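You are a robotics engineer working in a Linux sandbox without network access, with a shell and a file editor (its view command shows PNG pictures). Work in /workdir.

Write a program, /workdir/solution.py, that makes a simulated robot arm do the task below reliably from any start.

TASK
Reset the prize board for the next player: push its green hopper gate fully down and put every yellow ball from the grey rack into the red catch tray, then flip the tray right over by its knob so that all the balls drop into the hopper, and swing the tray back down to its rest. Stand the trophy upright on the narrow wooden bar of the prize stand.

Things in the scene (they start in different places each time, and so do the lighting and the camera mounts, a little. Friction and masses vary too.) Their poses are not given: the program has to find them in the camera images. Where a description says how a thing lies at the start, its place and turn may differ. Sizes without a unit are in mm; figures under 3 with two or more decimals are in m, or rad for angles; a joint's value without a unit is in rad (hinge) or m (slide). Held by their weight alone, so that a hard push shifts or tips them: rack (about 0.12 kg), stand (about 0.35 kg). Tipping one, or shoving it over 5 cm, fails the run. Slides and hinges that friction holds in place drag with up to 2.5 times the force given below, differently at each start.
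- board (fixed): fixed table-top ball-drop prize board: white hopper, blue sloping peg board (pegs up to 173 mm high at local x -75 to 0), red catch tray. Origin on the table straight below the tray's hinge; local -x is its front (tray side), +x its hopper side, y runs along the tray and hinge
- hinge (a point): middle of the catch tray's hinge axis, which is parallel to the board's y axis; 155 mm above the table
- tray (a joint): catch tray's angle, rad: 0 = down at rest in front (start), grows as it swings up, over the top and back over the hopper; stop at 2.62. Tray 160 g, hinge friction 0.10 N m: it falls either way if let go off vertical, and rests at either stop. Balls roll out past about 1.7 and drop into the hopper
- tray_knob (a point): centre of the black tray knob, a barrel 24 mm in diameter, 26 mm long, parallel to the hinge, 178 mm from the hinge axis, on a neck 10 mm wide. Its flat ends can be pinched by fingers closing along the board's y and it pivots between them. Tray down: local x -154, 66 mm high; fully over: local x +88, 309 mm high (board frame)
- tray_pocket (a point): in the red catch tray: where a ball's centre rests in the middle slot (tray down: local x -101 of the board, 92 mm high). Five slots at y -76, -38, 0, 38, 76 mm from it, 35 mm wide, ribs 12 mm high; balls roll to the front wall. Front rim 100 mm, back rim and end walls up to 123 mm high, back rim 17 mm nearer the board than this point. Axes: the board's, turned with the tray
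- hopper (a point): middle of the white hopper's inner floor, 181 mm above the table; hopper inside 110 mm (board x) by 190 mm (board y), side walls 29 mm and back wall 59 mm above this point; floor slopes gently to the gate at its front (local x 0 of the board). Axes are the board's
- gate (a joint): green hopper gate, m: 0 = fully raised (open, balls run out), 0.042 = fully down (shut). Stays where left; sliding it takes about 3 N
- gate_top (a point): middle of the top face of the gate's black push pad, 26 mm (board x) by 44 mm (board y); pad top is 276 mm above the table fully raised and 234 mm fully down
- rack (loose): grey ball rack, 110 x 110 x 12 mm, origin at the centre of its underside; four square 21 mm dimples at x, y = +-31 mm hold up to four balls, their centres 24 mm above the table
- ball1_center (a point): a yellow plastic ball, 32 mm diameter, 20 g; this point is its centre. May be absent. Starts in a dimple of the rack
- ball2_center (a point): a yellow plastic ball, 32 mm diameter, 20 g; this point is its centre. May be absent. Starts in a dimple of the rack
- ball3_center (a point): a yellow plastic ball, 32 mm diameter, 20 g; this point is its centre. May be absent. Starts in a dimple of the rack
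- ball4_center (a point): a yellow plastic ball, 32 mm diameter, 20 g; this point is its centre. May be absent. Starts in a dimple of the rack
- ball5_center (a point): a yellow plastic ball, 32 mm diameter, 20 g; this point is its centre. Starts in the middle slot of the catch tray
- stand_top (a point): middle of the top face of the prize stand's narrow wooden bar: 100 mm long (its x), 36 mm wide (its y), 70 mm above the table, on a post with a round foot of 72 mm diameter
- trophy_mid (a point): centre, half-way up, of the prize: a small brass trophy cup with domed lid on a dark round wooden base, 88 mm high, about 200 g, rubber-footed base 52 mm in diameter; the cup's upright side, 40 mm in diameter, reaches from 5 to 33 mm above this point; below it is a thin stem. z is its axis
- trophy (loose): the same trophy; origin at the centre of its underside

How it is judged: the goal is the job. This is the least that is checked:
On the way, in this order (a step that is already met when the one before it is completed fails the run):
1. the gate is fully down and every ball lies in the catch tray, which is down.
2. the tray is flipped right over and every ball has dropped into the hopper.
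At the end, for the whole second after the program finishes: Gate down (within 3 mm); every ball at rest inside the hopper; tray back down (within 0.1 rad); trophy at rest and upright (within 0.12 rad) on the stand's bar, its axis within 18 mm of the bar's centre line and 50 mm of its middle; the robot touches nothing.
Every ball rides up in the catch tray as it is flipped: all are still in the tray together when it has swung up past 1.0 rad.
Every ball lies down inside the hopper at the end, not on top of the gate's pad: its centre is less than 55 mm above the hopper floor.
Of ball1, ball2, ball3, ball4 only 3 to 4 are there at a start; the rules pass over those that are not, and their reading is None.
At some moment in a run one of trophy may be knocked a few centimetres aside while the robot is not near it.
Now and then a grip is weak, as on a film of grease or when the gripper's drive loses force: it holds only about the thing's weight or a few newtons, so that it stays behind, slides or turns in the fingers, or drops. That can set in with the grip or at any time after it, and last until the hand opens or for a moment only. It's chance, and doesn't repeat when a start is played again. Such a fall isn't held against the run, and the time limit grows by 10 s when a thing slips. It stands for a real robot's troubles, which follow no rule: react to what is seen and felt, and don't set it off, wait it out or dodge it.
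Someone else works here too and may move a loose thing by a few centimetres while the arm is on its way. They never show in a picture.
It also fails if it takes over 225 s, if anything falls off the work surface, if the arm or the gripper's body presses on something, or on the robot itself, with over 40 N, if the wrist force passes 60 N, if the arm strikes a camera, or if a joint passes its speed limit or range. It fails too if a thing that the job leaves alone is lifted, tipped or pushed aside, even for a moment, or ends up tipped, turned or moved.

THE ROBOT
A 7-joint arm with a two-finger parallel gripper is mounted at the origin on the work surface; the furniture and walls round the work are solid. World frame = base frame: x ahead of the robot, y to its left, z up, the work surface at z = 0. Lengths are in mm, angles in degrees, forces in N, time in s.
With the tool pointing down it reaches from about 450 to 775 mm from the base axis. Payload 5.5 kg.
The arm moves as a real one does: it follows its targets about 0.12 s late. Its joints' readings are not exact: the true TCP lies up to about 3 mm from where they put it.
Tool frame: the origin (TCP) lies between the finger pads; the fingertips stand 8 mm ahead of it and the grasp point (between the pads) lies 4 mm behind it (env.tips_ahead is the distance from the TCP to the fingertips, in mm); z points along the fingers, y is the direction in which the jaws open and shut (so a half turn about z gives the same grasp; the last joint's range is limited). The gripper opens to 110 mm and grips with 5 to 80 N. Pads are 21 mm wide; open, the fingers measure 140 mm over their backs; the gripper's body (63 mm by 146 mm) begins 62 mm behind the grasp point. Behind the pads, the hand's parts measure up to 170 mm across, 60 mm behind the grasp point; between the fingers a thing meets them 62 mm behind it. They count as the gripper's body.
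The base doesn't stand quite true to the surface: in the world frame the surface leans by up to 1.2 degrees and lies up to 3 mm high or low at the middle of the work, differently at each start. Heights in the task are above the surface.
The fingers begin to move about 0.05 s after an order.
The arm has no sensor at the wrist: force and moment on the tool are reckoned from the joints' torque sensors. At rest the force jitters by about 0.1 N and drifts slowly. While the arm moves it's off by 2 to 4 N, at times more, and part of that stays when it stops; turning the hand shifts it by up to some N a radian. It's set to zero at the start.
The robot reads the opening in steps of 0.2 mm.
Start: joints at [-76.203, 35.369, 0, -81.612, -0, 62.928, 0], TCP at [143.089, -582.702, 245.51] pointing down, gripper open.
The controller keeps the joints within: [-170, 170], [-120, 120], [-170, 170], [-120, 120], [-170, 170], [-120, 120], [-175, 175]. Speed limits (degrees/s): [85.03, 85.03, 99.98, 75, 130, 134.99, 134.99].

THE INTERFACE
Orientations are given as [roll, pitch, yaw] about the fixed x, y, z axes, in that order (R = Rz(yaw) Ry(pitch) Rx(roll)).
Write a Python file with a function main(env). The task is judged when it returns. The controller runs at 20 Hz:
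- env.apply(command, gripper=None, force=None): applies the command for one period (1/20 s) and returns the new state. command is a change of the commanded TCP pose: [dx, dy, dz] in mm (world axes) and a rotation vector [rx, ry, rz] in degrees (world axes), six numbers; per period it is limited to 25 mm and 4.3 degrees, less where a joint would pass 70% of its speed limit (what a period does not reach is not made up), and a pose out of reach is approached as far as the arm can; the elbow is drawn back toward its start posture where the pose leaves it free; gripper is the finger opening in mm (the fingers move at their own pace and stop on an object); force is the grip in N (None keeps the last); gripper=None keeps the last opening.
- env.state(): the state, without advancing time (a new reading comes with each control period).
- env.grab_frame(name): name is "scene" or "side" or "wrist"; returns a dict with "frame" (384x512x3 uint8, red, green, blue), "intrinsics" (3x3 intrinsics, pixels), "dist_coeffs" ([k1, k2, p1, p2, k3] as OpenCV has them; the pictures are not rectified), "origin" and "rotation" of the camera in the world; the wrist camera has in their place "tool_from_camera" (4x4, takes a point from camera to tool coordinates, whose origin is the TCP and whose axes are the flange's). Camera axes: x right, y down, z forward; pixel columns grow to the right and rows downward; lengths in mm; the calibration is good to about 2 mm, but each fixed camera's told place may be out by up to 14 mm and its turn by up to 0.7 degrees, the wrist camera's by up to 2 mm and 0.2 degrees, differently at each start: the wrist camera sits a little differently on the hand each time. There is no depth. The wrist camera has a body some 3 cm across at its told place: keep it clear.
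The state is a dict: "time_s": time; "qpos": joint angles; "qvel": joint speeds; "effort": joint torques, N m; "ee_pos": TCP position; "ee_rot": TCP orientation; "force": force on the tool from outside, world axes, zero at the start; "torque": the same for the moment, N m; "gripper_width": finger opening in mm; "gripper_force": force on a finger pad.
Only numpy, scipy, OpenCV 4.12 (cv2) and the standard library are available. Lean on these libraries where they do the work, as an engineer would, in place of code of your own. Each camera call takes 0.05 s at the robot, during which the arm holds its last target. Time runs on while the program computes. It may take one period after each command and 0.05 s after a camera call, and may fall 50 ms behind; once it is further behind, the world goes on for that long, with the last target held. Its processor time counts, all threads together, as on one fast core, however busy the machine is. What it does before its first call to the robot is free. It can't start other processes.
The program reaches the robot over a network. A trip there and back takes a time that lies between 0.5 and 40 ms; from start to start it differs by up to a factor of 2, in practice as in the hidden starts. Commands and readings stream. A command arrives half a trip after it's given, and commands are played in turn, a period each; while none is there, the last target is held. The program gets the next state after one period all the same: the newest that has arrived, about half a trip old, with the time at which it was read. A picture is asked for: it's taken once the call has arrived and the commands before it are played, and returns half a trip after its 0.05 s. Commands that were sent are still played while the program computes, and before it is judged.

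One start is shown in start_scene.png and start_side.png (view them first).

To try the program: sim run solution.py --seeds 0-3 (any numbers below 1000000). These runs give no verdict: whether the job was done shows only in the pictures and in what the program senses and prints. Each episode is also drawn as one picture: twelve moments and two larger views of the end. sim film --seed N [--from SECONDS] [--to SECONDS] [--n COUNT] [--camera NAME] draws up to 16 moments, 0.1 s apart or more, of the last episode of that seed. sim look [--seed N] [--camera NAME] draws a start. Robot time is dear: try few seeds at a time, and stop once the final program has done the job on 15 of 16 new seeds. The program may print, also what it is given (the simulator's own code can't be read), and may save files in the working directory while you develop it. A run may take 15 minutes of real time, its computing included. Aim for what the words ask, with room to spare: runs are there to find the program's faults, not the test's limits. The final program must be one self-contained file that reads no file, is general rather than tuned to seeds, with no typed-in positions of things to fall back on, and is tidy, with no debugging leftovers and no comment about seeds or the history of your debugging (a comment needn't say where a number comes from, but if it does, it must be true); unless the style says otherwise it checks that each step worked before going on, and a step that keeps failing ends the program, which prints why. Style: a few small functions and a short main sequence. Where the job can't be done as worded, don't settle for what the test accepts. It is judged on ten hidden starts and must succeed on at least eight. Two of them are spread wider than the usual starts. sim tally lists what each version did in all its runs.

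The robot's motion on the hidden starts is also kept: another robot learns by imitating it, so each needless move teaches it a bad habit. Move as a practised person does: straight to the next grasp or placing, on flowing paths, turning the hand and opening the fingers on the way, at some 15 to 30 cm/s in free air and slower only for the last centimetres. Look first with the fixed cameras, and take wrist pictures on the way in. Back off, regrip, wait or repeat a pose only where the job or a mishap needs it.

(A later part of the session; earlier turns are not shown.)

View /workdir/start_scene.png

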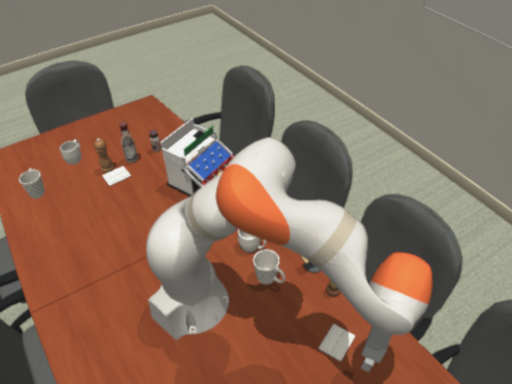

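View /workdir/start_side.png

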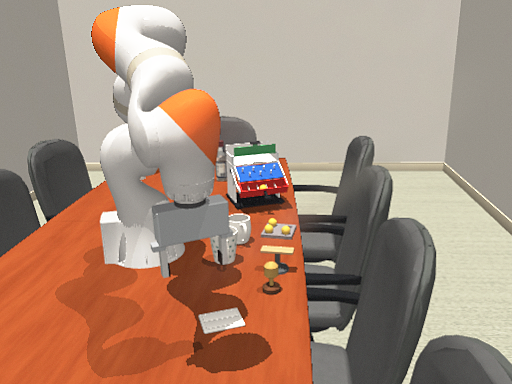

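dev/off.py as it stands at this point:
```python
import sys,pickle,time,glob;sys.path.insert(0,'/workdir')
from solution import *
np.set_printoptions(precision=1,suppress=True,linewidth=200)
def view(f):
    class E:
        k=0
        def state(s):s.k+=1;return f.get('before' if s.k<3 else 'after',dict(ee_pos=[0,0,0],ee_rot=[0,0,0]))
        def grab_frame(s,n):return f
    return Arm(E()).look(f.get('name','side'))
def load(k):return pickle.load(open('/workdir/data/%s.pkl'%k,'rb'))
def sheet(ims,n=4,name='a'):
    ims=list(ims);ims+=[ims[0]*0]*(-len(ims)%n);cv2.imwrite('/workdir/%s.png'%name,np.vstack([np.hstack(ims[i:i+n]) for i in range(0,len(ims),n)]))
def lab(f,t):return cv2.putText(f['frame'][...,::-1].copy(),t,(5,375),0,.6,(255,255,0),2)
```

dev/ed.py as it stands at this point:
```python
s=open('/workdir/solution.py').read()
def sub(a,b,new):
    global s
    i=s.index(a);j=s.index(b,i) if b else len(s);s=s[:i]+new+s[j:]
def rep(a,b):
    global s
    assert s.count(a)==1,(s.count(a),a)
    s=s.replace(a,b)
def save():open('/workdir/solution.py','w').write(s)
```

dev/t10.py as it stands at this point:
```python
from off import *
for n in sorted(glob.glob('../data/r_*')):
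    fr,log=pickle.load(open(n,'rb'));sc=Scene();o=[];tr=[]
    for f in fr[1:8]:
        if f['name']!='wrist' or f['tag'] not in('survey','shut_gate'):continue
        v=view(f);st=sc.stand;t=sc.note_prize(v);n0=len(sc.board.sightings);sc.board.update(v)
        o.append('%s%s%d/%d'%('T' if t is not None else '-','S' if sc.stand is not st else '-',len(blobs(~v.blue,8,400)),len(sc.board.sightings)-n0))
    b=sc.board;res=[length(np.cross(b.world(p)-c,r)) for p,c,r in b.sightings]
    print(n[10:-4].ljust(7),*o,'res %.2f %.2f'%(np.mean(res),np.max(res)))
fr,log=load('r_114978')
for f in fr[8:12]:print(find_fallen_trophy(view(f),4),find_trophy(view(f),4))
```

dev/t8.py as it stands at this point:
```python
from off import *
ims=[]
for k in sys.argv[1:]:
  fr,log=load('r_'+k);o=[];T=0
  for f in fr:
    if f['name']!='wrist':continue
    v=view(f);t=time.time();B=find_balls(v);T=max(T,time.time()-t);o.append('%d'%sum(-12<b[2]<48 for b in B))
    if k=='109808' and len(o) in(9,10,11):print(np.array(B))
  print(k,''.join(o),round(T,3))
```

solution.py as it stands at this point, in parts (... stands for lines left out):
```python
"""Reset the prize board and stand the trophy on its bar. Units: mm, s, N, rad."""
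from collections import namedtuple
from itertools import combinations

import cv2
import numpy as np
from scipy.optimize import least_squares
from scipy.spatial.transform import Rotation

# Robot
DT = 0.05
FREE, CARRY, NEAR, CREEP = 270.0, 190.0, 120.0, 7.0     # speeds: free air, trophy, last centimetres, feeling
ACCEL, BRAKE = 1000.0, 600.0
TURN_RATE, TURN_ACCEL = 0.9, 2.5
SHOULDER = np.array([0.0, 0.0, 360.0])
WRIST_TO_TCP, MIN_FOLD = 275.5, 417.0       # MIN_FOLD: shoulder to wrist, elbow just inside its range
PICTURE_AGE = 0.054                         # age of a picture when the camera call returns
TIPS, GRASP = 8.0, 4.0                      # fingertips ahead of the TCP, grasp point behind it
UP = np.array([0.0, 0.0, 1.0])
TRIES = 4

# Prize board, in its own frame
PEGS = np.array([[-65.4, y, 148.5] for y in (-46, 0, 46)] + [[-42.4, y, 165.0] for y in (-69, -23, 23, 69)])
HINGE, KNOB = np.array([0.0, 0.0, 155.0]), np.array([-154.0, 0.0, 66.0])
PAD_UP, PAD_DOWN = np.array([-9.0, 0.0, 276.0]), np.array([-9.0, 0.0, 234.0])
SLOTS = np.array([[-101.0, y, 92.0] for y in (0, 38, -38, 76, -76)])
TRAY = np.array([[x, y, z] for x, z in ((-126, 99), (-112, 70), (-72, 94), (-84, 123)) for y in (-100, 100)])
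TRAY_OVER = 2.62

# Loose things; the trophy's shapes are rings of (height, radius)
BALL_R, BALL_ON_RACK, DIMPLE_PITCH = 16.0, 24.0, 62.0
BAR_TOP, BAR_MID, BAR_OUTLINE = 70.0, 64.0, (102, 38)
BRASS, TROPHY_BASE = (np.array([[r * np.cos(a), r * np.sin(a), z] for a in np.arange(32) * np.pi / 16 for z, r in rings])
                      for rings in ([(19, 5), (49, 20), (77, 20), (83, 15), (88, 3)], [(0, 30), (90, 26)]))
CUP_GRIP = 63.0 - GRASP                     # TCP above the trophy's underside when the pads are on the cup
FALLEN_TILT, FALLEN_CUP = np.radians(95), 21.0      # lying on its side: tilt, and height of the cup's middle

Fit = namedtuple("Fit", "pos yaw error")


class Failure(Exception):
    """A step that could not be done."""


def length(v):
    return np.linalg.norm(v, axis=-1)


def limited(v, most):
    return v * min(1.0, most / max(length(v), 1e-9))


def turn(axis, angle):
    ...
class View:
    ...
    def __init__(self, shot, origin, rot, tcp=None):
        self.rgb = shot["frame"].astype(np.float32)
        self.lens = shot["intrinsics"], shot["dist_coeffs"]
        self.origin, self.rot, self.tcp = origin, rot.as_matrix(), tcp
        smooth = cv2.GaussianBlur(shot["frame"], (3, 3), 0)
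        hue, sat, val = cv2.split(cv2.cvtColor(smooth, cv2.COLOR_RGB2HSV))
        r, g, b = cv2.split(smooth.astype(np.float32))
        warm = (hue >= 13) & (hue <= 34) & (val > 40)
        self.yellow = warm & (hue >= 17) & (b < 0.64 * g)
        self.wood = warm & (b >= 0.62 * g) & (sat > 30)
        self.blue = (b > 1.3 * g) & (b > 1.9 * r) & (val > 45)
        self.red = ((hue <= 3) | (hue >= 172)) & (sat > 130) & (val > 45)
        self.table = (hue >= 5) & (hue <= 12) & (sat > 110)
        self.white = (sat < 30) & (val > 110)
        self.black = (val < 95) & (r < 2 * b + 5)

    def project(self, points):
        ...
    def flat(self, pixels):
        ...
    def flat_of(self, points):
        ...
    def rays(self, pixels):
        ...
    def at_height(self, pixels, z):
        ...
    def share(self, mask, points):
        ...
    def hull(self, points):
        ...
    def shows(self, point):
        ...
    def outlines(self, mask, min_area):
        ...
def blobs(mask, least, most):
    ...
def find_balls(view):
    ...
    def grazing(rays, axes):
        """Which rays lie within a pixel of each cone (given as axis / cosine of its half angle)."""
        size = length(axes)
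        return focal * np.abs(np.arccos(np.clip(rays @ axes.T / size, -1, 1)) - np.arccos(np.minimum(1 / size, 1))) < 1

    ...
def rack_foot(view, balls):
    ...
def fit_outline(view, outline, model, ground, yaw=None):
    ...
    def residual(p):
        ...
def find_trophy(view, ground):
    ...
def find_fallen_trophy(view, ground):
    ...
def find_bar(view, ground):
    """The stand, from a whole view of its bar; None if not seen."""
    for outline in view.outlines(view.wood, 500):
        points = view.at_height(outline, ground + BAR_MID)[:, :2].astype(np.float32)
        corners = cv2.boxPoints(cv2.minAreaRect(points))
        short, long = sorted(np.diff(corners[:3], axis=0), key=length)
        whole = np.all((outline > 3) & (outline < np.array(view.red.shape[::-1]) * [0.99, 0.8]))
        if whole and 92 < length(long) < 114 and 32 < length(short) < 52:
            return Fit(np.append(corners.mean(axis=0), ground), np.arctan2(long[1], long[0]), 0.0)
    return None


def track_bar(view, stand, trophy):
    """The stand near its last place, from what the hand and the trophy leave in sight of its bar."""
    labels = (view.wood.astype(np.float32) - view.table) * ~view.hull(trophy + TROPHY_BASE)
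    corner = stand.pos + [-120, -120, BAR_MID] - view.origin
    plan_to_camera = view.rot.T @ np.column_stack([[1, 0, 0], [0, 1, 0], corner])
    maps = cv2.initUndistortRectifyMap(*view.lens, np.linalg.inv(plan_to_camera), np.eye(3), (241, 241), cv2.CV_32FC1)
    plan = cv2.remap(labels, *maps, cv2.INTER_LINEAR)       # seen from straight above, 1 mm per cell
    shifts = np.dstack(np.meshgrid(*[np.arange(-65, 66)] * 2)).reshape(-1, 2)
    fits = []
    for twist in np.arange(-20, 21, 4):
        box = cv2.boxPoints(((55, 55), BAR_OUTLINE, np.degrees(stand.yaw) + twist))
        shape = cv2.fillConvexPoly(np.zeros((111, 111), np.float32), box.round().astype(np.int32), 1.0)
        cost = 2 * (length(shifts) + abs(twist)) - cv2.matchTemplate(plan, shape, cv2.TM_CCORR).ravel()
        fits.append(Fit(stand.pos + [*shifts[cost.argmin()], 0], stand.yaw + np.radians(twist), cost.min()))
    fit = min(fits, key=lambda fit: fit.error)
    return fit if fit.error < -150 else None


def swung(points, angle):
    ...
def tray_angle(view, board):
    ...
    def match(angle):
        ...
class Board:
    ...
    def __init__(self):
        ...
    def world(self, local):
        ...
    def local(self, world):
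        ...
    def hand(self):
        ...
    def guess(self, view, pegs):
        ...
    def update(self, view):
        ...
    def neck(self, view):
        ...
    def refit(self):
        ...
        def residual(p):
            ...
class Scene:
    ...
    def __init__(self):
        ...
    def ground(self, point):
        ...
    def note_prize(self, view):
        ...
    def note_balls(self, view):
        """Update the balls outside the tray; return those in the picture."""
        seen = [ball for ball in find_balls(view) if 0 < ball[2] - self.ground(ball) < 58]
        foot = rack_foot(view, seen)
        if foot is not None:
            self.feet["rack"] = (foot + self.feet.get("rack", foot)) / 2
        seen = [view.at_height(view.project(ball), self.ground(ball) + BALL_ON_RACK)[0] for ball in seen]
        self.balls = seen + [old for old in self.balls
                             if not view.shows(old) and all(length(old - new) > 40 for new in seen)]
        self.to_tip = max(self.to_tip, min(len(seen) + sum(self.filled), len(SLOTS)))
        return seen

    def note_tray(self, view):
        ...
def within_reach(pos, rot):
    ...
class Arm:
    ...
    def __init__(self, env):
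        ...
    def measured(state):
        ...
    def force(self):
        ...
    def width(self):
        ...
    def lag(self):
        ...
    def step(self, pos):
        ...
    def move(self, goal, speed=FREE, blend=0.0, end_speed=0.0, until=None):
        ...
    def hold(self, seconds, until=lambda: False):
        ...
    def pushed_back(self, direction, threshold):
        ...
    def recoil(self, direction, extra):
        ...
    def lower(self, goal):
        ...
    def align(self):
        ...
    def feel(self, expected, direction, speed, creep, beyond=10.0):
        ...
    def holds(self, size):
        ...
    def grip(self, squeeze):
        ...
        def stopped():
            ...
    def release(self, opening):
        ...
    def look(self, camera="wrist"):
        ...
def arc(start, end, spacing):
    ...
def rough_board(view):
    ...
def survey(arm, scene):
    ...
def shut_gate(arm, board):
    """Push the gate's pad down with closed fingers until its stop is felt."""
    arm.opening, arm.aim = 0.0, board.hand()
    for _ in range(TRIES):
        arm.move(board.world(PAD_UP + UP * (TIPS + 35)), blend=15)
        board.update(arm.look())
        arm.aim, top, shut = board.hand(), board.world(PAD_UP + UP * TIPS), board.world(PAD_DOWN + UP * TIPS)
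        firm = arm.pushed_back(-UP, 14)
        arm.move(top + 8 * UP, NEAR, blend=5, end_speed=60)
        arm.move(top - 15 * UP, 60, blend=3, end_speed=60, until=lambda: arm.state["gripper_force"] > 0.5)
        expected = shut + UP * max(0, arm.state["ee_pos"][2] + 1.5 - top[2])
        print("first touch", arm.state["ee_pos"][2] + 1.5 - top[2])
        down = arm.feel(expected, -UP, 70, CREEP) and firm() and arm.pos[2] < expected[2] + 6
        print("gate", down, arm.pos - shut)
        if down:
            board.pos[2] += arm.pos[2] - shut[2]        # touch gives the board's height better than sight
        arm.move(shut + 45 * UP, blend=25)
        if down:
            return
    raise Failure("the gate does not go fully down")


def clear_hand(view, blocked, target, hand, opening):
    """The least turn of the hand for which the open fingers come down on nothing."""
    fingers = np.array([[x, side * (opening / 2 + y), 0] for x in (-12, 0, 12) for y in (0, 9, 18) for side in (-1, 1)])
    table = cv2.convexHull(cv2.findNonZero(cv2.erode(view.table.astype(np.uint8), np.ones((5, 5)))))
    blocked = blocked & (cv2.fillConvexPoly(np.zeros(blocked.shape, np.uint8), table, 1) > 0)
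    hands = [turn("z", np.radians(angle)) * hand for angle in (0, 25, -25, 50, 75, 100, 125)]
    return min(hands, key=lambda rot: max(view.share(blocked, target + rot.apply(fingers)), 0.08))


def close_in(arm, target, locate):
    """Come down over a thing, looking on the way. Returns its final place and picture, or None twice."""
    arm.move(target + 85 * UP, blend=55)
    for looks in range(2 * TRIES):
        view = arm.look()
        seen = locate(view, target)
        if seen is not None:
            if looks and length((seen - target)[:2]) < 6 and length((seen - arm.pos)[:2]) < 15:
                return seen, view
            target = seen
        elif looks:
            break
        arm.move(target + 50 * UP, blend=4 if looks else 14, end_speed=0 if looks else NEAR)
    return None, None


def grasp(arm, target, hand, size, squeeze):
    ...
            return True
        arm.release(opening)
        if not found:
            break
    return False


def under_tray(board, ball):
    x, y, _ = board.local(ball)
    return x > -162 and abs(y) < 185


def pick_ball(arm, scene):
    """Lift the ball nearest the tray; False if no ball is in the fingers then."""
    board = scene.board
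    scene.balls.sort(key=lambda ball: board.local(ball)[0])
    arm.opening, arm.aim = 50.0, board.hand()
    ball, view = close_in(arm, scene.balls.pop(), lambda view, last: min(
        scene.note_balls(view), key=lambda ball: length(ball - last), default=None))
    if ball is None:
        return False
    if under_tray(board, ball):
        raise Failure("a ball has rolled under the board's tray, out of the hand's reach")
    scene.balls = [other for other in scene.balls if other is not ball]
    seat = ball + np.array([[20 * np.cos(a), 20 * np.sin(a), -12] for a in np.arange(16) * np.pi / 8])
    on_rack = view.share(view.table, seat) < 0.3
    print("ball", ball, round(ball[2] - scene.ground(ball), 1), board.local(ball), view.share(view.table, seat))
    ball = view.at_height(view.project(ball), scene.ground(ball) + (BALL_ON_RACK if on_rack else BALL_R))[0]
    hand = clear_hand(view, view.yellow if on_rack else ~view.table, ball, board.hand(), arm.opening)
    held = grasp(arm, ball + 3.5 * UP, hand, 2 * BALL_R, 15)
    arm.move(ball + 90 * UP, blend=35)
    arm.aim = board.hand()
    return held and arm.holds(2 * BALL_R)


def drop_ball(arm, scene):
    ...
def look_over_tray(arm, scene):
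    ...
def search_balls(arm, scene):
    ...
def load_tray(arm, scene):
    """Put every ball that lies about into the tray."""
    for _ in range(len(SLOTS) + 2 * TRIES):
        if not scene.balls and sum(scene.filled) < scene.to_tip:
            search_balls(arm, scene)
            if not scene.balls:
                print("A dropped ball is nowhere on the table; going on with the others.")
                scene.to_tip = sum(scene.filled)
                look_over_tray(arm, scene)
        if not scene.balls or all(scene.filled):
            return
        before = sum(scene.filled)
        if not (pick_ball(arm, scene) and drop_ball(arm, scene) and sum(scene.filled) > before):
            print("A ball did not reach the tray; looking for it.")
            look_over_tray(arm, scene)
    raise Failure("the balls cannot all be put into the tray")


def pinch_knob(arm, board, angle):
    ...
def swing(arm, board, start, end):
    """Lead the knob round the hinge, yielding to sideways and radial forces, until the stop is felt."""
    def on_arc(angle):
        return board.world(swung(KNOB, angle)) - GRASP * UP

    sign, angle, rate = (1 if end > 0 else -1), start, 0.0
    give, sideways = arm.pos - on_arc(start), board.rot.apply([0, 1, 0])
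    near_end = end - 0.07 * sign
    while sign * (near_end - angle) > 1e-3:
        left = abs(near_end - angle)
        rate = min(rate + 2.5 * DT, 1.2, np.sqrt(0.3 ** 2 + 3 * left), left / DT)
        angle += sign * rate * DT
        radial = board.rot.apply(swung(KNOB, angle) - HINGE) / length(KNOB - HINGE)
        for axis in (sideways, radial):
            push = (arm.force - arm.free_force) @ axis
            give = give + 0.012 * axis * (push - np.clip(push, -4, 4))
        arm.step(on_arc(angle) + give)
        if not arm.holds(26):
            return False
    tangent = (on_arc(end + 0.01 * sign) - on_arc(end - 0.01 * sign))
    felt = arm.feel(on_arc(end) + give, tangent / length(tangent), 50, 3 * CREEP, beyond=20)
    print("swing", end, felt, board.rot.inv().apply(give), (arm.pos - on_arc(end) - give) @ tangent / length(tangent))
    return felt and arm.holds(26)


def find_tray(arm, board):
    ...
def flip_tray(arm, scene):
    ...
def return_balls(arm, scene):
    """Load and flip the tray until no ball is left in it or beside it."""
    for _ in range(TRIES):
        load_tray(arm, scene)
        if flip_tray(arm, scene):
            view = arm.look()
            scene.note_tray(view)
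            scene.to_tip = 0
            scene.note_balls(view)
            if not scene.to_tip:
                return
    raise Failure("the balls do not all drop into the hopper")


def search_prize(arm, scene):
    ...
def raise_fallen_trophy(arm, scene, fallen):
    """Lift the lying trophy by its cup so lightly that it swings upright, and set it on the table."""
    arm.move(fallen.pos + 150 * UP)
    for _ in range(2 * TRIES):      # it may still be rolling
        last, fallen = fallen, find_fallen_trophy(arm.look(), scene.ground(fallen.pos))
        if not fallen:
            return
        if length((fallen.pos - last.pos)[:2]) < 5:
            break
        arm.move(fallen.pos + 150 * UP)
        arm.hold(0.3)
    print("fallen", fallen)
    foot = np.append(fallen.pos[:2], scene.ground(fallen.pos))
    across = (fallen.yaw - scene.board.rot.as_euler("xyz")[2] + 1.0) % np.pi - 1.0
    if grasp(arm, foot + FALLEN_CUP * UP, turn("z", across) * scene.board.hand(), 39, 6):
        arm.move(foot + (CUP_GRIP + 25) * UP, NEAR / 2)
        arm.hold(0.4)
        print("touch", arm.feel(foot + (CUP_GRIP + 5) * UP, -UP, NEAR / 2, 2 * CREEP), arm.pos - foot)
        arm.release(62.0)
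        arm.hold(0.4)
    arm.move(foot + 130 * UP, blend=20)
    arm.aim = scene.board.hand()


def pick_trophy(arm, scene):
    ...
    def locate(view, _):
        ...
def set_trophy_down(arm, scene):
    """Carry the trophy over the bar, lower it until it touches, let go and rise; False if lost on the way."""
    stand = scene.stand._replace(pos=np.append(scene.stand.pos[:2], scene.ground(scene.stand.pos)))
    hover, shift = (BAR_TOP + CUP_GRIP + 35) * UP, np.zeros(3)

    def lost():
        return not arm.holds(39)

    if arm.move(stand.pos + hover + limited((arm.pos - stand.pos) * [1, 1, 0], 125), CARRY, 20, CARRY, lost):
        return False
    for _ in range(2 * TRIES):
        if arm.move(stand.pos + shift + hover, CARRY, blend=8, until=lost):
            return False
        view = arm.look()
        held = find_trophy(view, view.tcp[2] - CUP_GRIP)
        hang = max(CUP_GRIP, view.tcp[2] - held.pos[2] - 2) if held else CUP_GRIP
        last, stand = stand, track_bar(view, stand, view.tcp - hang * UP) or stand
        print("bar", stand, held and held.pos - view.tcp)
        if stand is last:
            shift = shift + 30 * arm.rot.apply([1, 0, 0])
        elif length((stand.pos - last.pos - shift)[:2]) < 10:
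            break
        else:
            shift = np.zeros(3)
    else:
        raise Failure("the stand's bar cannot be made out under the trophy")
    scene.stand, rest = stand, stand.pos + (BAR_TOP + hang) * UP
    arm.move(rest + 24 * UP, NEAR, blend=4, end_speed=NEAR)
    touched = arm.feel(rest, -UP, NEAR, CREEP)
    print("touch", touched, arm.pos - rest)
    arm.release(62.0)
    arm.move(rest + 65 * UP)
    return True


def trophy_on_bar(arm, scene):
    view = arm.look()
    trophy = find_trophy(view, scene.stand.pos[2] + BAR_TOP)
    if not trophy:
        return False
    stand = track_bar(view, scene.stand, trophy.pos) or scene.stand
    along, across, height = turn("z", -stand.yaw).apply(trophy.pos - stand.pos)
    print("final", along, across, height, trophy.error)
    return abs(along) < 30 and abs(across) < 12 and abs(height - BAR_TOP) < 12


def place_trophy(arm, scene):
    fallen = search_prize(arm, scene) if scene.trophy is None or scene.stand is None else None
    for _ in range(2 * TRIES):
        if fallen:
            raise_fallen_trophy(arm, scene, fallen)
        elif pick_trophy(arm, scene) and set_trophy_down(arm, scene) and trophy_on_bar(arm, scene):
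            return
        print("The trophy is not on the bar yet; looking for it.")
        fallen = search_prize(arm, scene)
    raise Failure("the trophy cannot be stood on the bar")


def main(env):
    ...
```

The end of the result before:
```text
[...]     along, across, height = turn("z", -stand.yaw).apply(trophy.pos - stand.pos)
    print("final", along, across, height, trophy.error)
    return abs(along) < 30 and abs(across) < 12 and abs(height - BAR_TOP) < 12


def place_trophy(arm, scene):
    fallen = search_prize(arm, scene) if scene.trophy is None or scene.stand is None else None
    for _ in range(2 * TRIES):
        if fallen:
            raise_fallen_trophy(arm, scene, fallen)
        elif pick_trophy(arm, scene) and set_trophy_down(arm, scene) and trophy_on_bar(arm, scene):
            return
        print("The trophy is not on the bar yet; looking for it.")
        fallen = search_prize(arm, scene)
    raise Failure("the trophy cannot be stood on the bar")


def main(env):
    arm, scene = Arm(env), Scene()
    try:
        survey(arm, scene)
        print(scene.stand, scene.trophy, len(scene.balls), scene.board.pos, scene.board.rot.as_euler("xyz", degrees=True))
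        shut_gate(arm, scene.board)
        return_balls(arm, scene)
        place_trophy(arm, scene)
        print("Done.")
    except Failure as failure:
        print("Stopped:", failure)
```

```bash
cd /workdir/dev; cat > t11.py <<'E'
from off import *
def st(a):return '%.2f-%.2f'%tuple(np.percentile(a,[2,98]))
for n in sorted(glob.glob('../data/r_*')):
    fr,log=pickle.load(open(n,'rb'));B=[];T=[];Tb=[];Y=[]
    for f in fr:
        if f['name']!='wrist':continue
        v=view(f);sm=cv2.GaussianBlur(f['frame'],(3,3),0);hsv=cv2.cvtColor(sm,cv2.COLOR_RGB2HSV);F=np.dstack([sm[...,2]/(sm[...,1]+.1),hsv])
        er=lambda m:cv2.erode(m.astype(np.uint8),np.ones((5,5)))>0
        s=find_bar(v,0);t=find_trophy(v,0)
        if s:B.append(F[er(v.hull(s.pos+turn('z',s.yaw).apply([[x,y,66] for x in(-47,47) for y in(-14,14)])))])
        if t:T.append(F[er(v.hull(t.pos+BRASS[BRASS[:,2]>40]))])
        for b in find_balls(v):
            if b[2]<50 and v.shows(b):Y.append(F[er(v.hull(b+np.array([[14*np.cos(a),14*np.sin(a),0] for a in range(20)])))])
    o=''
    for nm,A in(('bar',B),('cup',T),('ball',Y)):
        A=np.vstack(A);o+=' | %s b/g %s h %d-%d s>%d v>%d'%(nm,st(A[:,0]),*np.percentile(A[:,1],[2,98]),np.percentile(A[:,2],2),np.percentile(A[:,3],2))
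    print(n[10:-4].ljust(7),o)
E
python3 t11.py
```

```text
100685   | bar b/g 0.72-1.12 h 15-110 s>15 v>19 | cup b/g 0.48-0.51 h 21-25 s>136 v>146 | ball b/g 0.25-0.33 h 25-29 s>171 v>159
102472   | bar b/g 0.65-0.80 h 13-27 s>55 v>73 | cup b/g 0.45-0.55 h 18-28 s>120 v>141 | ball b/g 0.24-0.42 h 25-30 s>147 v>192
103369   | bar b/g 0.69-0.85 h 15-27 s>45 v>195 | cup b/g 0.45-0.51 h 19-26 s>133 v>116 | ball b/g 0.24-0.43 h 25-30 s>145 v>203
109808   | bar b/g 0.69-0.84 h 17-27 s>45 v>205 | cup b/g 0.25-0.49 h 20-27 s>143 v>81 | ball b/g 0.23-0.39 h 24-30 s>156 v>196
111569   | bar b/g 0.71-0.86 h 13-26 s>41 v>73 | cup b/g 0.48-0.63 h 19-29 s>97 v>127 | ball b/g 0.25-0.51 h 26-30 s>126 v>221
114978   | bar b/g 0.70-0.88 h 18-28 s>32 v>234 | cup b/g 0.42-0.48 h 19-22 s>157 v>96 | ball b/g 0.26-0.33 h 24-29 s>172 v>169
123229   | bar b/g 0.69-0.86 h 19-28 s>38 v>227 | cup b/g 0.46-0.58 h 19-28 s>110 v>125 | ball b/g 0.24-0.45 h 24-30 s>141 v>154
123336   | bar b/g 0.65-0.76 h 16-26 s>67 v>173 | cup b/g 0.42-0.48 h 19-26 s>143 v>128 | ball b/g 0.24-0.44 h 25-30 s>142 v>202
125064   | bar b/g 0.69-0.99 h 18-90 s>22 v>16 | cup b/g 0.44-0.58 h 19-29 s>109 v>109 | ball b/g 0.24-0.51 h 24-30 s>126 v>184
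126088   | bar b/g 0.67-0.74 h 16-23 s>80 v>145 | cup b/g 0.44-0.49 h 18-24 s>147 v>115 | ball b/g 0.30-0.46 h 23-30 s>139 v>202
126690   | bar b/g 0.69-0.79 h 17-25 s>61 v>234 | cup b/g 0.44-0.50 h 17-24 s>145 v>98 | ball b/g 0.30-0.43 h 23-30 s>146 v>170
129555   | bar b/g 0.65-0.76 h 16-26 s>68 v>182 | cup b/g 0.45-0.52 h 17-25 s>133 v>107 | ball b/g 0.29-0.45 h 27-30 s>139 v>245
130069   | bar b/g 0.69-0.81 h 16-26 s>52 v>169 | cup b/g 0.44-0.52 h 18-27 s>129 v>97 | ball b/g 0.29-0.49 h 25-30 s>131 v>210
131467   | bar b/g 0.68-1.11 h 15-113 s>26 v>17 | cup b/g 0.44-0.49 h 18-26 s>141 v>125 | ball b/g 0.25-0.32 h 23-28 s>176 v>211
135244   | bar b/g 0.64-0.83 h 10-28 s>46 v>56 | cup b/g 0.46-0.57 h 20-28 s>113 v>107 | ball b/g 0.28-0.57 h 23-30 s>110 v>199
136122   | bar b/g 0.64-0.81 h 11-27 s>54 v>87 | cup b/g 0.44-0.53 h 18-28 s>124 v>119 | ball b/g 0.29-0.41 h 24-30 s>150 v>183
86736    | bar b/g 0.68-0.91 h 10-29 s>24 v>50 | cup b/g 0.46-0.55 h 19-27 s>120 v>108 | ball b/g 0.26-0.46 h 24-30 s>138 v>171
91501    | bar b/g 0.66-0.98 h 18-40 s>7 v>88 | cup b/g 0.44-0.50 h 19-26 s>137 v>119 | ball b/g 0.26-0.39 h 24-30 s>155 v>182
94305    | bar b/g 0.66-0.83 h 10-28 s>48 v>56 | cup b/g 0.45-0.54 h 20-27 s>124 v>116 | ball b/g 0.25-0.42 h 24-30 s>148 v>158
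```

```bash
cd /workdir/dev; cp ../solution.py v_debug.py; python3 - <<'E'
import ed,re
from ed import *
sub('"""Reset the prize board','from collections','''"""Reset the prize board and stand the trophy on its bar. Units: mm, s, N, rad.

The side camera gives the way to the board. The wrist camera measures everything else in passing,
and again just before each grasp, as loose things may have moved. Stops are found by touch.
"""
''')
sub("        self.yellow = warm","        self.blue",'''        pale = b > g * (0.585 + 0.1 * np.clip((hue - 22.0) / 7, 0, 1))     # overexposure pales brass too
        self.yellow = warm & ~pale & (hue >= 16)
        self.wood = warm & pale & (sat > 28)
''')
sub("# Loose things","Fit =",'''# Loose things
BALL_R, BALL_ON_RACK, DIMPLE_PITCH = 16.0, 24.0, 62.0
BAR_TOP, BAR_MID, BAR_OUTLINE = 70.0, 64.0, (102, 38)
CUP_WIDTH, CUP_GRIP = 39.0, 63.0 - GRASP    # CUP_GRIP: TCP above the trophy's underside when holding it
FALLEN_TILT, FALLEN_CUP = np.radians(95), 21.0      # lying on its side: tilt, and height of the cup's middle


def rings(*profile):
    """Points on level circles, each given as (height, radius)."""
    angles = np.arange(32) * np.pi / 16
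    return np.array([[r * np.cos(a), r * np.sin(a), z] for z, r in profile for a in angles])


BRASS = rings((19, 5), (49, 20), (77, 20), (83, 15), (88, 3))   # the trophy's stem, cup and lid
TROPHY_SPACE = rings((0, 30), (90, 26))                         # the whole trophy, with a margin

''')
ed.s=ed.s.replace("TROPHY_BASE","TROPHY_SPACE").replace("holds(39)","holds(CUP_WIDTH)").replace(", 39, ",", CUP_WIDTH, ").replace("holds(26)","holds(KNOB_WIDTH)").replace(", 26, 14)",", KNOB_WIDTH, 14)")
rep("TRAY_OVER = 2.62","TRAY_OVER, KNOB_WIDTH = 2.62, 26.0")
rep("seat = ball + np.array([[20 * np.cos(a), 20 * np.sin(a), -12] for a in np.arange(16) * np.pi / 8])\n    on_rack = view.share(view.table, seat) < 0.3","on_rack = view.share(view.table, ball + rings((-12, 20))) < 0.3")
rep('''        print("touch", arm.feel(foot + (CUP_GRIP + 5) * UP, -UP, NEAR / 2, 2 * CREEP), arm.pos - foot)''','''        arm.feel(foot + (CUP_GRIP + 5) * UP, -UP, NEAR / 2, 2 * CREEP)''')
rep("    touched = arm.feel(rest","    arm.feel(rest")
ed.s=re.sub(r'\n +print\((scene\.stand|"(tray|first touch|gate|ball|swing|fallen|trophy|bar|touch|final)",).*','',ed.s)
rep('''        size = length(axes)
        return focal * np.abs(np.arccos(np.clip(rays @ axes.T / size, -1, 1)) - np.arccos(np.minimum(1 / size, 1))) < 1
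''','''        off_axis = np.arccos(np.clip(rays @ axes.T / length(axes), -1, 1))
        return focal * np.abs(off_axis - np.arccos(np.minimum(1 / length(axes), 1))) < 1
''')
rep('''        self.to_tip = max(self.to_tip, min(len(seen) + sum(self.filled), len(SLOTS)))
''','''        if view.origin[2] < 320:                # only close pictures are trusted for the count
            self.to_tip = max(self.to_tip, min(len(seen) + sum(self.filled), len(SLOTS)))
''')
sub("            if not scene.balls:\n                print(\"A dropped","        before = sum",'''            if not scene.balls:
                look_over_tray(arm, scene)
        if not scene.balls or all(scene.filled):
            if sum(scene.filled) < scene.to_tip:
                raise Failure("a ball is nowhere to be seen on the table")
            return
''')
rep('''            scene.to_tip = 0
            scene.note_balls(view)
''','''            scene.to_tip = len(scene.note_balls(view)) + sum(scene.filled)
''')
rep('''    ball, view = close_in(arm, scene.balls.pop(), lambda view, last: min(
        scene.note_balls(view), key=lambda ball: length(ball - last), default=None))
''','''
    def locate(view, last):
        return min(scene.note_balls(view), key=lambda ball: length(ball - last), default=None)

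    ball, view = close_in(arm, scene.balls.pop(), locate)
''')
sub("def under_tray","def pick_ball",'''def under_tray(board, ball):
    """Whether the hand's body would meet the board on its way down to a ball."""
    x, y, _ = board.local(ball)
    return x > -162 and abs(y) < 185


''')
rep('''        whole = np.all((outline > 3) & (outline < np.array(view.red.shape[::-1]) * [0.99, 0.8]))
''','''        above_hand = np.array(view.wood.shape[::-1]) * [0.99, 0.8]
        whole = np.all((outline > 3) & (outline < above_hand))
''')
rep("Returns its final place and picture, or None twice.","Returns its place and picture, or (None, None).")
rep("tangent = (on_arc(end + 0.01 * sign) - on_arc(end - 0.01 * sign))","tangent = on_arc(end + 0.01 * sign) - on_arc(end - 0.01 * sign)")
rep('''def trophy_on_bar(arm, scene):
''','''def trophy_on_bar(arm, scene):
    """Whether the trophy is seen upright and well centred on the bar."""
''')
rep('''def place_trophy(arm, scene):
''','''def place_trophy(arm, scene):
    """Stand the trophy on the bar, fetching it again if it slips or falls over."""
''')
rep('''        if stand is last:
            shift''','''        if stand is last:       # hidden by the trophy: look past it
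            shift''')
rep('''        expected = shut + UP * max(''','''        # A pad met sooner than expected means that its stop is higher too.
        expected = shut + UP * max(''')
rep('''    maps = cv2.initUndistortRectifyMap(*view.lens, np.linalg.inv(plan_to_camera), np.eye(3), (241, 241), cv2.CV_32FC1)''','''    maps = cv2.initUndistortRectifyMap(*view.lens, np.linalg.inv(plan_to_camera), np.eye(3), (241, 241), cv2.CV_32F)''')
rep('''    fingers = np.array([[x, side * (opening / 2 + y), 0] for x in (-12, 0, 12) for y in (0, 9, 18) for side in (-1, 1)])''','''    fingers = np.array([[x, side * (opening / 2 + y), 0]
                        for x in (-12, 0, 12) for y in (0, 9, 18) for side in (-1, 1)])''')
save()
E
python3 t10.py; python3 t8.py 109808 100685 129555 86736 123229 125064 94305 131467 126690 123336 103369 111569 135244 126088 130069 136122 102472 91501; grep -n "print(" ../solution.py; awk 'length>118' ../solution.py; sed -n 290,600p ../solution.py
```

```text
100685  T-0/0 TS0/0 TS0/0 --0/0 --6/0 --7/8 --7/8 res 0.40 0.77
102472  -S0/0 TS0/0 T-0/0 --7/8 --7/8 res 0.94 1.83
103369  TS0/0 TS0/0 -S0/0 --0/0 --7/8 --7/8 res 0.78 1.59
109808  T-0/0 T-0/0 -S0/0 -S0/0 --7/8 --7/8 res 0.42 0.74
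111569  --0/0 TS0/0 TS0/0 --7/8 --7/8 res 0.85 1.62
114978  T-0/0 TS0/0 -S0/0 --7/8 res 0.20 0.45
123229  T-0/0 T-0/0 TS0/0 -S0/0 --0/0 --7/8 --7/8 res 0.44 0.75
123336  T-0/0 TS0/0 TS0/0 --0/0 --7/8 --7/8 res 0.40 0.72
125064  T-0/0 TS0/0 TS0/0 --7/8 --7/8 res 0.93 1.51
126088  T-0/0 TS0/0 TS0/0 --7/8 --7/8 res 0.71 1.75
126690  T-0/0 TS0/0 -S0/0 --7/8 --7/8 res 0.69 1.46
129555  -S0/0 TS0/0 TS0/0 --7/8 -S7/8 res 0.68 1.10
130069  --0/0 TS0/0 TS0/0 --7/8 --7/8 res 0.57 1.15
131467  TS0/0 TS0/0 -S0/0 --7/8 --7/8 res 0.95 1.51
135244  -S0/0 TS0/0 TS0/0 T-0/0 --7/8 --7/8 res 0.69 1.39
136122  TS0/0 TS0/0 T-0/0 --7/8 --7/8 res 0.67 1.47
86736   -S0/0 TS0/0 T-6/0 T-7/8 --7/8 res 0.46 0.93
91501   T-0/0 TS0/0 TS0/0 --0/0 --7/8 --7/8 res 0.70 1.66
94305   -S0/0 -S0/0 TS0/0 T-0/0 --7/8 --7/8 res 0.33 0.60
Fit(pos=array([ 300.8, -413.9,    7.7]), yaw=np.float64(4.558820873401108), error=np.float64(0.7375480491996993)) None
Fit(pos=array([ 301.1, -414. ,    6.3]), yaw=np.float64(4.559048031124532), error=np.float64(0.7309933651960696)) None
Fit(pos=array([ 301.3, -414. ,    6.1]), yaw=np.float64(4.566356370404721), error=np.float64(0.8572351148960454)) None
Fit(pos=array([ 300.9, -414.7,    6.7]), yaw=np.float64(4.562255419658137), error=np.float64(0.5073905406650906)) None
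[[395.4 249.4  97.6]
 [500.8 103.7  28. ]
 [516.8 132.3  23.1]
 [447.   77.5  25.5]
 [509.1  70.   23.6]]
[[499.6 103.9  30. ]
 [515.5 132.3  26.1]
 [446.1  77.5  26.7]
 [508.   70.4  26. ]]
[[498.7 104.   32.8]
 [514.6 132.8  27.7]
 [445.3  77.9  28.6]
 [507.3  70.6  27.4]]
109808 0044424444413302222211100000000 0.014
100685 0044441444233302220111100000000 0.017
129555 03331330220110000000 0.017
86736 044424433322211100000000 0.035
123229 0003331331220110000000 0.013
125064 00443443331221110000000 0.02
94305 00244044033022011000000 0.011
131467 0033133022011000000 0.011
126690 0044244133022011000000 0.013
123336 02440044033022011000000 0.012
103369 00331033022011000000 0.009
111569 0033033022011000000 0.011
135244 00144244143022011000000000 0.011
126088 0244044133022011000000 0.015
130069 02440440330220110000000 0.018
136122 0331033022011000000 0.011
102472 0244044033022011000000 0.015
91501 0044004403302201100000000 0.029
696:            print("A ball did not reach the tray; looking for it.")
758:        print("The tray's knob slipped.")
887:        print("The trophy is not on the bar yet; looking for it.")
899:        print("Done.")
901:        print("Stopped:", failure)
    def guess(self, view, pegs):
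        points = view.at_height(pegs, PEGS[:, 2].mean())
        middle = points.mean(axis=0)
        spread, axes = np.linalg.svd(points[:, :2] - middle[:2])[1:]
        back = axes[1] * np.sign(np.median((points - middle)[:, :2] @ axes[1]))
        if 105 < spread[0] < 140:
            self.rot = turn("z", np.arctan2(back[1], back[0]))
            self.pos = middle - self.rot.apply(PEGS.mean(axis=0))

    def update(self, view):
        pegs = blobs(~view.blue, 8, 400)
        if self.pos is None and len(pegs) == len(PEGS):
            self.guess(view, pegs)
        if self.pos is None:
            return
        knobs = blobs(cv2.morphologyEx(view.black.astype(np.uint8), cv2.MORPH_OPEN, self.neck(view)), 80, 3000)
        for model, seen, gate in ((PEGS, pegs, 8), (KNOB[None], knobs, 12)):
            for point, pixel in zip(model, view.project(self.world(model))):
                if len(seen) and length(seen - pixel).min() < gate:
                    self.sightings.append((point, view.origin, view.rays(seen[length(seen - pixel).argmin()])[0]))
        self.refit()

    def neck(self, view):
        """A disc wide enough to wipe the knob's neck from a mask."""
        size = int(15 * view.lens[0][0, 0] / length(self.world(KNOB) - view.origin)) | 1
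        return cv2.getStructuringElement(cv2.MORPH_ELLIPSE, (size, size))

    def refit(self):
        points, origins, rays = map(np.array, zip(*self.sightings))

        def residual(p):
            placed = p[:3] + Rotation.from_euler("xyz", p[3:]).apply(points)
            return np.append(np.cross(placed - origins, rays), p[3:5] / 0.02)

        p = least_squares(residual, [*self.pos, *self.rot.as_euler("xyz")], loss="soft_l1", x_scale="jac",
                          ftol=1e-3, max_nfev=10).x
        self.pos, self.rot = p[:3], Rotation.from_euler("xyz", p[3:])


class Scene:
    """What is known of the things on the table."""

    def __init__(self):
        self.board = Board()
        self.stand = self.trophy = None
        self.feet = {}                          # points on the table, under the rack and the trophy
        self.balls = []                         # balls outside the tray
        self.filled = [True] + [False] * 4      # the tray's slots
        self.to_tip = 4                         # balls not yet in the hopper; raised if more are seen

    def ground(self, point):
        """Height of the table near a point, from a nearly level plane through the known feet."""
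        feet = np.array([foot for foot in (self.board.pos, *self.feet.values()) if foot is not None])
        if not len(feet):
            return 0.0
        offsets = feet[:, :2] - point[:2]
        weights = 1 / (0.5 + 0.02 * length(offsets))
        rows = np.vstack([np.insert(offsets, 2, 1.0, axis=1) * weights[:, None], np.diag([50, 50, 0])])
        return np.linalg.lstsq(rows, np.append(feet[:, 2] * weights, np.zeros(3)), rcond=None)[0][2]

    def note_prize(self, view):
        """Update the stand and the trophy; return the trophy's position if it is in the picture."""
        trophy = find_trophy(view, self.ground(view.origin))
        if trophy:
            self.trophy = trophy.pos
            if trophy.pos[2] < self.ground(trophy.pos) + 18:
                self.feet["trophy"] = trophy.pos
        self.stand = find_bar(view, self.ground(view.origin)) or self.stand
        return trophy and trophy.pos

    def note_balls(self, view):
        """Update the balls outside the tray; return those in the picture."""
        seen = [ball for ball in find_balls(view) if 0 < ball[2] - self.ground(ball) < 58]
        foot = rack_foot(view, seen)
        if foot is not None:
            self.feet["rack"] = (foot + self.feet.get("rack", foot)) / 2
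        seen = [view.at_height(view.project(ball), self.ground(ball) + BALL_ON_RACK)[0] for ball in seen]
        self.balls = seen + [old for old in self.balls
                             if not view.shows(old) and all(length(old - new) > 40 for new in seen)]
        if view.origin[2] < 320:                # only close pictures are trusted for the count
            self.to_tip = max(self.to_tip, min(len(seen) + sum(self.filled), len(SLOTS)))
        return seen

    def note_tray(self, view):
        patch = np.array([[x, y, 0] for x in (-8, -4, 0) for y in (-6, 0, 6)])
        self.filled = [view.share(view.yellow, self.board.world(slot + patch)) > 0.4 for slot in SLOTS]


# ---------------------------------------------------------------- motion

def within_reach(pos, rot):
    """Lean the hand outward where the elbow could not fold far enough for an upright one."""
    lack = MIN_FOLD - length(pos - rot.apply(UP) * WRIST_TO_TCP - SHOULDER)
    if lack <= 0:
        return rot
    axis = np.cross(UP, pos)
    return Rotation.from_rotvec(axis / length(axis) * lack / WRIST_TO_TCP) * rot


class Arm:
    """Smooth Cartesian motion. A move that ends within `blend` of its goal flows into the next."""

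    def __init__(self, env):
        self.env, self.state = env, env.state()
        self.pos, self.rot = self.measured(self.state)
        self.aim = self.sent = self.rot
        self.vel, self.spin = np.zeros(3), 0.0
        self.opening, self.squeeze = None, 20.0
        self.free_force = self.force            # reading just before the last grip

    @staticmethod
    def measured(state):
        return np.array(state["ee_pos"]), Rotation.from_euler("xyz", state["ee_rot"], degrees=True)

    @property
    def force(self):
        return np.array(self.state["force"])

    @property
    def width(self):
        return self.state["gripper_width"]

    def lag(self):
        return length(self.measured(self.state)[0] - self.pos)

    def step(self, pos):
        """One period: go to `pos` and turn on toward the aimed orientation."""
        gap = (self.aim * self.rot.inv()).as_rotvec()
        self.spin = min(self.spin + TURN_ACCEL * DT, TURN_RATE, np.sqrt(TURN_ACCEL * length(gap)))
        self.rot = Rotation.from_rotvec(limited(gap, self.spin * DT)) * self.rot
        rot = within_reach(pos, self.rot)
        command = np.append(pos - self.pos, (rot * self.sent.inv()).as_rotvec(degrees=True))
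        self.state = self.env.apply(command, gripper=self.opening, force=self.squeeze)
        self.vel, self.pos, self.sent = (pos - self.pos) / DT, pos, rot

    def move(self, goal, speed=FREE, blend=0.0, end_speed=0.0, until=None):
        """Head for a goal; True if `until` ended the move."""
        while length(goal - self.pos) > max(blend, 0.05):
            gap = goal - self.pos
            pace = min(speed, np.sqrt(end_speed ** 2 + 2 * BRAKE * length(gap)) - BRAKE * DT / 2 * (not end_speed))
            wanted = limited(gap / DT, max(pace, CREEP))
            self.step(self.pos + DT * (self.vel + limited(wanted - self.vel, ACCEL * DT)))
            if until and until():
                return True
        return False

    def hold(self, seconds, until=lambda: False):
        for _ in range(round(seconds / DT)):
            if until():
                return
            self.step(self.pos)

    def pushed_back(self, direction, threshold):
        """A test for resistance to motion in a direction, beyond the force felt now."""
        zero = self.force
        return lambda: (zero - self.force) @ direction > threshold

    def recoil(self, direction, extra):
        """Take back at once what the target has run ahead of the blocked hand, and a little more."""
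        lead = (self.pos - self.measured(self.state)[0]) @ direction
        self.step(self.pos - (lead + extra) * direction)
        self.vel = np.zeros(3)

    def lower(self, goal):
        """Go down the last centimetres and let the arm catch up; stop short if something is in the way."""
        blocked = self.pushed_back(-UP, 12)
        for _ in range(2):
            if not self.move(goal, NEAR, until=blocked):
                self.hold(0.5, lambda: self.lag() < 1.0 or blocked())
            if blocked():
                self.recoil(-UP, 2.0)
                return
            if self.lag() < 3.0:
                return
            self.pos, self.sent = self.measured(self.state)     # the controller held some motion back

    def align(self):
        """Wait until the hand has all but finished turning."""
        self.hold(4.0, lambda: (self.aim * self.rot.inv()).magnitude() < 0.1)

    def feel(self, expected, direction, speed, creep, beyond=10.0):
        """Go on until pushed back, creeping round the expected contact; True on contact."""
        hard = self.pushed_back(direction, 13)
        touched = self.move(expected - 9 * direction, speed, blend=0.5, end_speed=2.4 * creep, until=hard)
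        light = self.pushed_back(direction, 7)
        for short, pace in ((6, 2.4 * creep), (3, 1.6 * creep), (-beyond, creep)):
            touched = touched or self.move(expected - short * direction, pace, blend=pace * DT, end_speed=pace,
                                           until=lambda: light() or hard())
        if touched:
            self.recoil(direction, 0.4)
        return touched

    def holds(self, size):
        return abs(self.width - size) < 4

    def grip(self, squeeze):
        """Close the fingers until they stop."""
        self.opening, self.squeeze, self.free_force = 0.0, squeeze, self.force
        widths = []

        def stopped():
            widths.append(self.width)
            return len(widths) > 4 and abs(widths[-1] - widths[-2]) < 0.3

        self.hold(2.0, stopped)

    def release(self, opening):
        enough = min(opening - 1, self.width + 4)
        self.opening = opening
        self.hold(1.0, lambda: self.width > enough)

    def look(self, camera="wrist"):
        before = self.env.state()
        shot = self.env.grab_frame(camera)
        self.state = self.env.state()
        if camera != "wrist":
            return View(shot, shot["origin"], Rotation.from_euler("xyz", shot["rotation"], degrees=True))
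        (pos0, rot0), (pos1, rot1) = self.measured(before), self.measured(self.state)
        back = PICTURE_AGE / max(self.state["time_s"] - before["time_s"], PICTURE_AGE)
        pos = pos1 + back * (pos0 - pos1)
        rot = Rotation.from_rotvec(back * (rot0 * rot1.inv()).as_rotvec()) * rot1
        mount = np.array(shot["tool_from_camera"])
        return View(shot, pos + rot.apply(mount[:3, 3]), rot * Rotation.from_matrix(mount[:3, :3]), pos)


def arc(start, end, spacing):
    """Evenly spaced waypoints that swing round the robot's base; the last is `end`."""
    polar = [[np.arctan2(p[1], p[0]), length(p[:2]), p[2]] for p in (start, end)]
    count = max(1, round(length(end - start) / spacing))
    return [np.array([r * np.cos(a), r * np.sin(a), z]) for a, r, z in np.linspace(*polar, count + 1)[1:]]


# ---------------------------------------------------------------- the job

def rough_board(view):
    """Middle of the blue peg board, or None."""
    blue = blobs(view.blue, 100, np.inf)
    return view.at_height(blue[0], PEGS[:, 2].mean())[0] if len(blue) else None


def survey(arm, scene):
    """Swing over the table to the board, noting everything that passes under the wrist camera."""
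    rough = rough_board(arm.look("side"))
    if rough is None:
        rough = rough_board(arm.look("scene"))
    if rough is None:
        raise Failure("the fixed cameras do not show the board")
    for _ in range(12):
        waypoint = arc(arm.pos, np.append(rough[:2], PAD_UP[2] + 55), 220)[0]
        arm.move(waypoint, blend=min(60, 0.6 * length(waypoint - arm.pos)))
        view = arm.look()
        scene.note_prize(view)
        scene.note_balls(view)
        scene.board.update(view)
        if scene.board.pos is not None:
            return
        nearer = rough_board(view)
        rough = rough if nearer is None else nearer
    raise Failure("the board's pegs were not found")


def shut_gate(arm, board):
    """Push the gate's pad down with closed fingers until its stop is felt."""
    arm.opening, arm.aim = 0.0, board.hand()
    for _ in range(TRIES):
        arm.move(board.world(PAD_UP + UP * (TIPS + 35)), blend=15)
        board.update(arm.look())
        arm.aim, top, shut = board.hand(), board.world(PAD_UP + UP * TIPS), board.world(PAD_DOWN + UP * TIPS)
        firm = arm.pushed_back(-UP, 14)
        arm.move(top + 8 * UP, NEAR, blend=5, end_speed=60)
        arm.move(top - 15 * UP, 60, blend=3, end_speed=60, until=lambda: arm.state["gripper_force"] > 0.5)
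        # A pad met sooner than expected means that its stop is higher too.
        expected = shut + UP * max(0, arm.state["ee_pos"][2] + 1.5 - top[2])
        down = arm.feel(expected, -UP, 70, CREEP) and firm() and arm.pos[2] < expected[2] + 6
        if down:
            board.pos[2] += arm.pos[2] - shut[2]        # touch gives the board's height better than sight
        arm.move(shut + 45 * UP, blend=25)
        if down:
            return
    raise Failure("the gate does not go fully down")


def clear_hand(view, blocked, target, hand, opening):
    """The least turn of the hand for which the open fingers come down on nothing."""
    fingers = np.array([[x, side * (opening / 2 + y), 0]
                        for x in (-12, 0, 12) for y in (0, 9, 18) for side in (-1, 1)])
    table = cv2.convexHull(cv2.findNonZero(cv2.erode(view.table.astype(np.uint8), np.ones((5, 5)))))
    blocked = blocked & (cv2.fillConvexPoly(np.zeros(blocked.shape, np.uint8), table, 1) > 0)
    hands = [turn("z", np.radians(angle)) * hand for angle in (0, 25, -25, 50, 75, 100, 125)]
    return min(hands, key=lambda rot: max(view.share(blocked, target + rot.apply(fingers)), 0.08))


def close_in(arm, target, locate):
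    """Come down over a thing, looking on the way. Returns its place and picture, or (None, None)."""
    arm.move(target + 85 * UP, blend=55)
    for looks in range(2 * TRIES):
        view = arm.look()
        seen = locate(view, target)
        if seen is not None:
            if looks and length((seen - target)[:2]) < 6 and length((seen - arm.pos)[:2]) < 15:
                return seen, view
            target = seen
        elif looks:
            break
        arm.move(target + 50 * UP, blend=4 if looks else 14, end_speed=0 if looks else NEAR)
    return None, None


def grasp(arm, target, hand, size, squeeze):
    """Lower the open fingers round a thing and close them; False, with the fingers open, on a miss."""
    opening, arm.aim = arm.opening, hand
```

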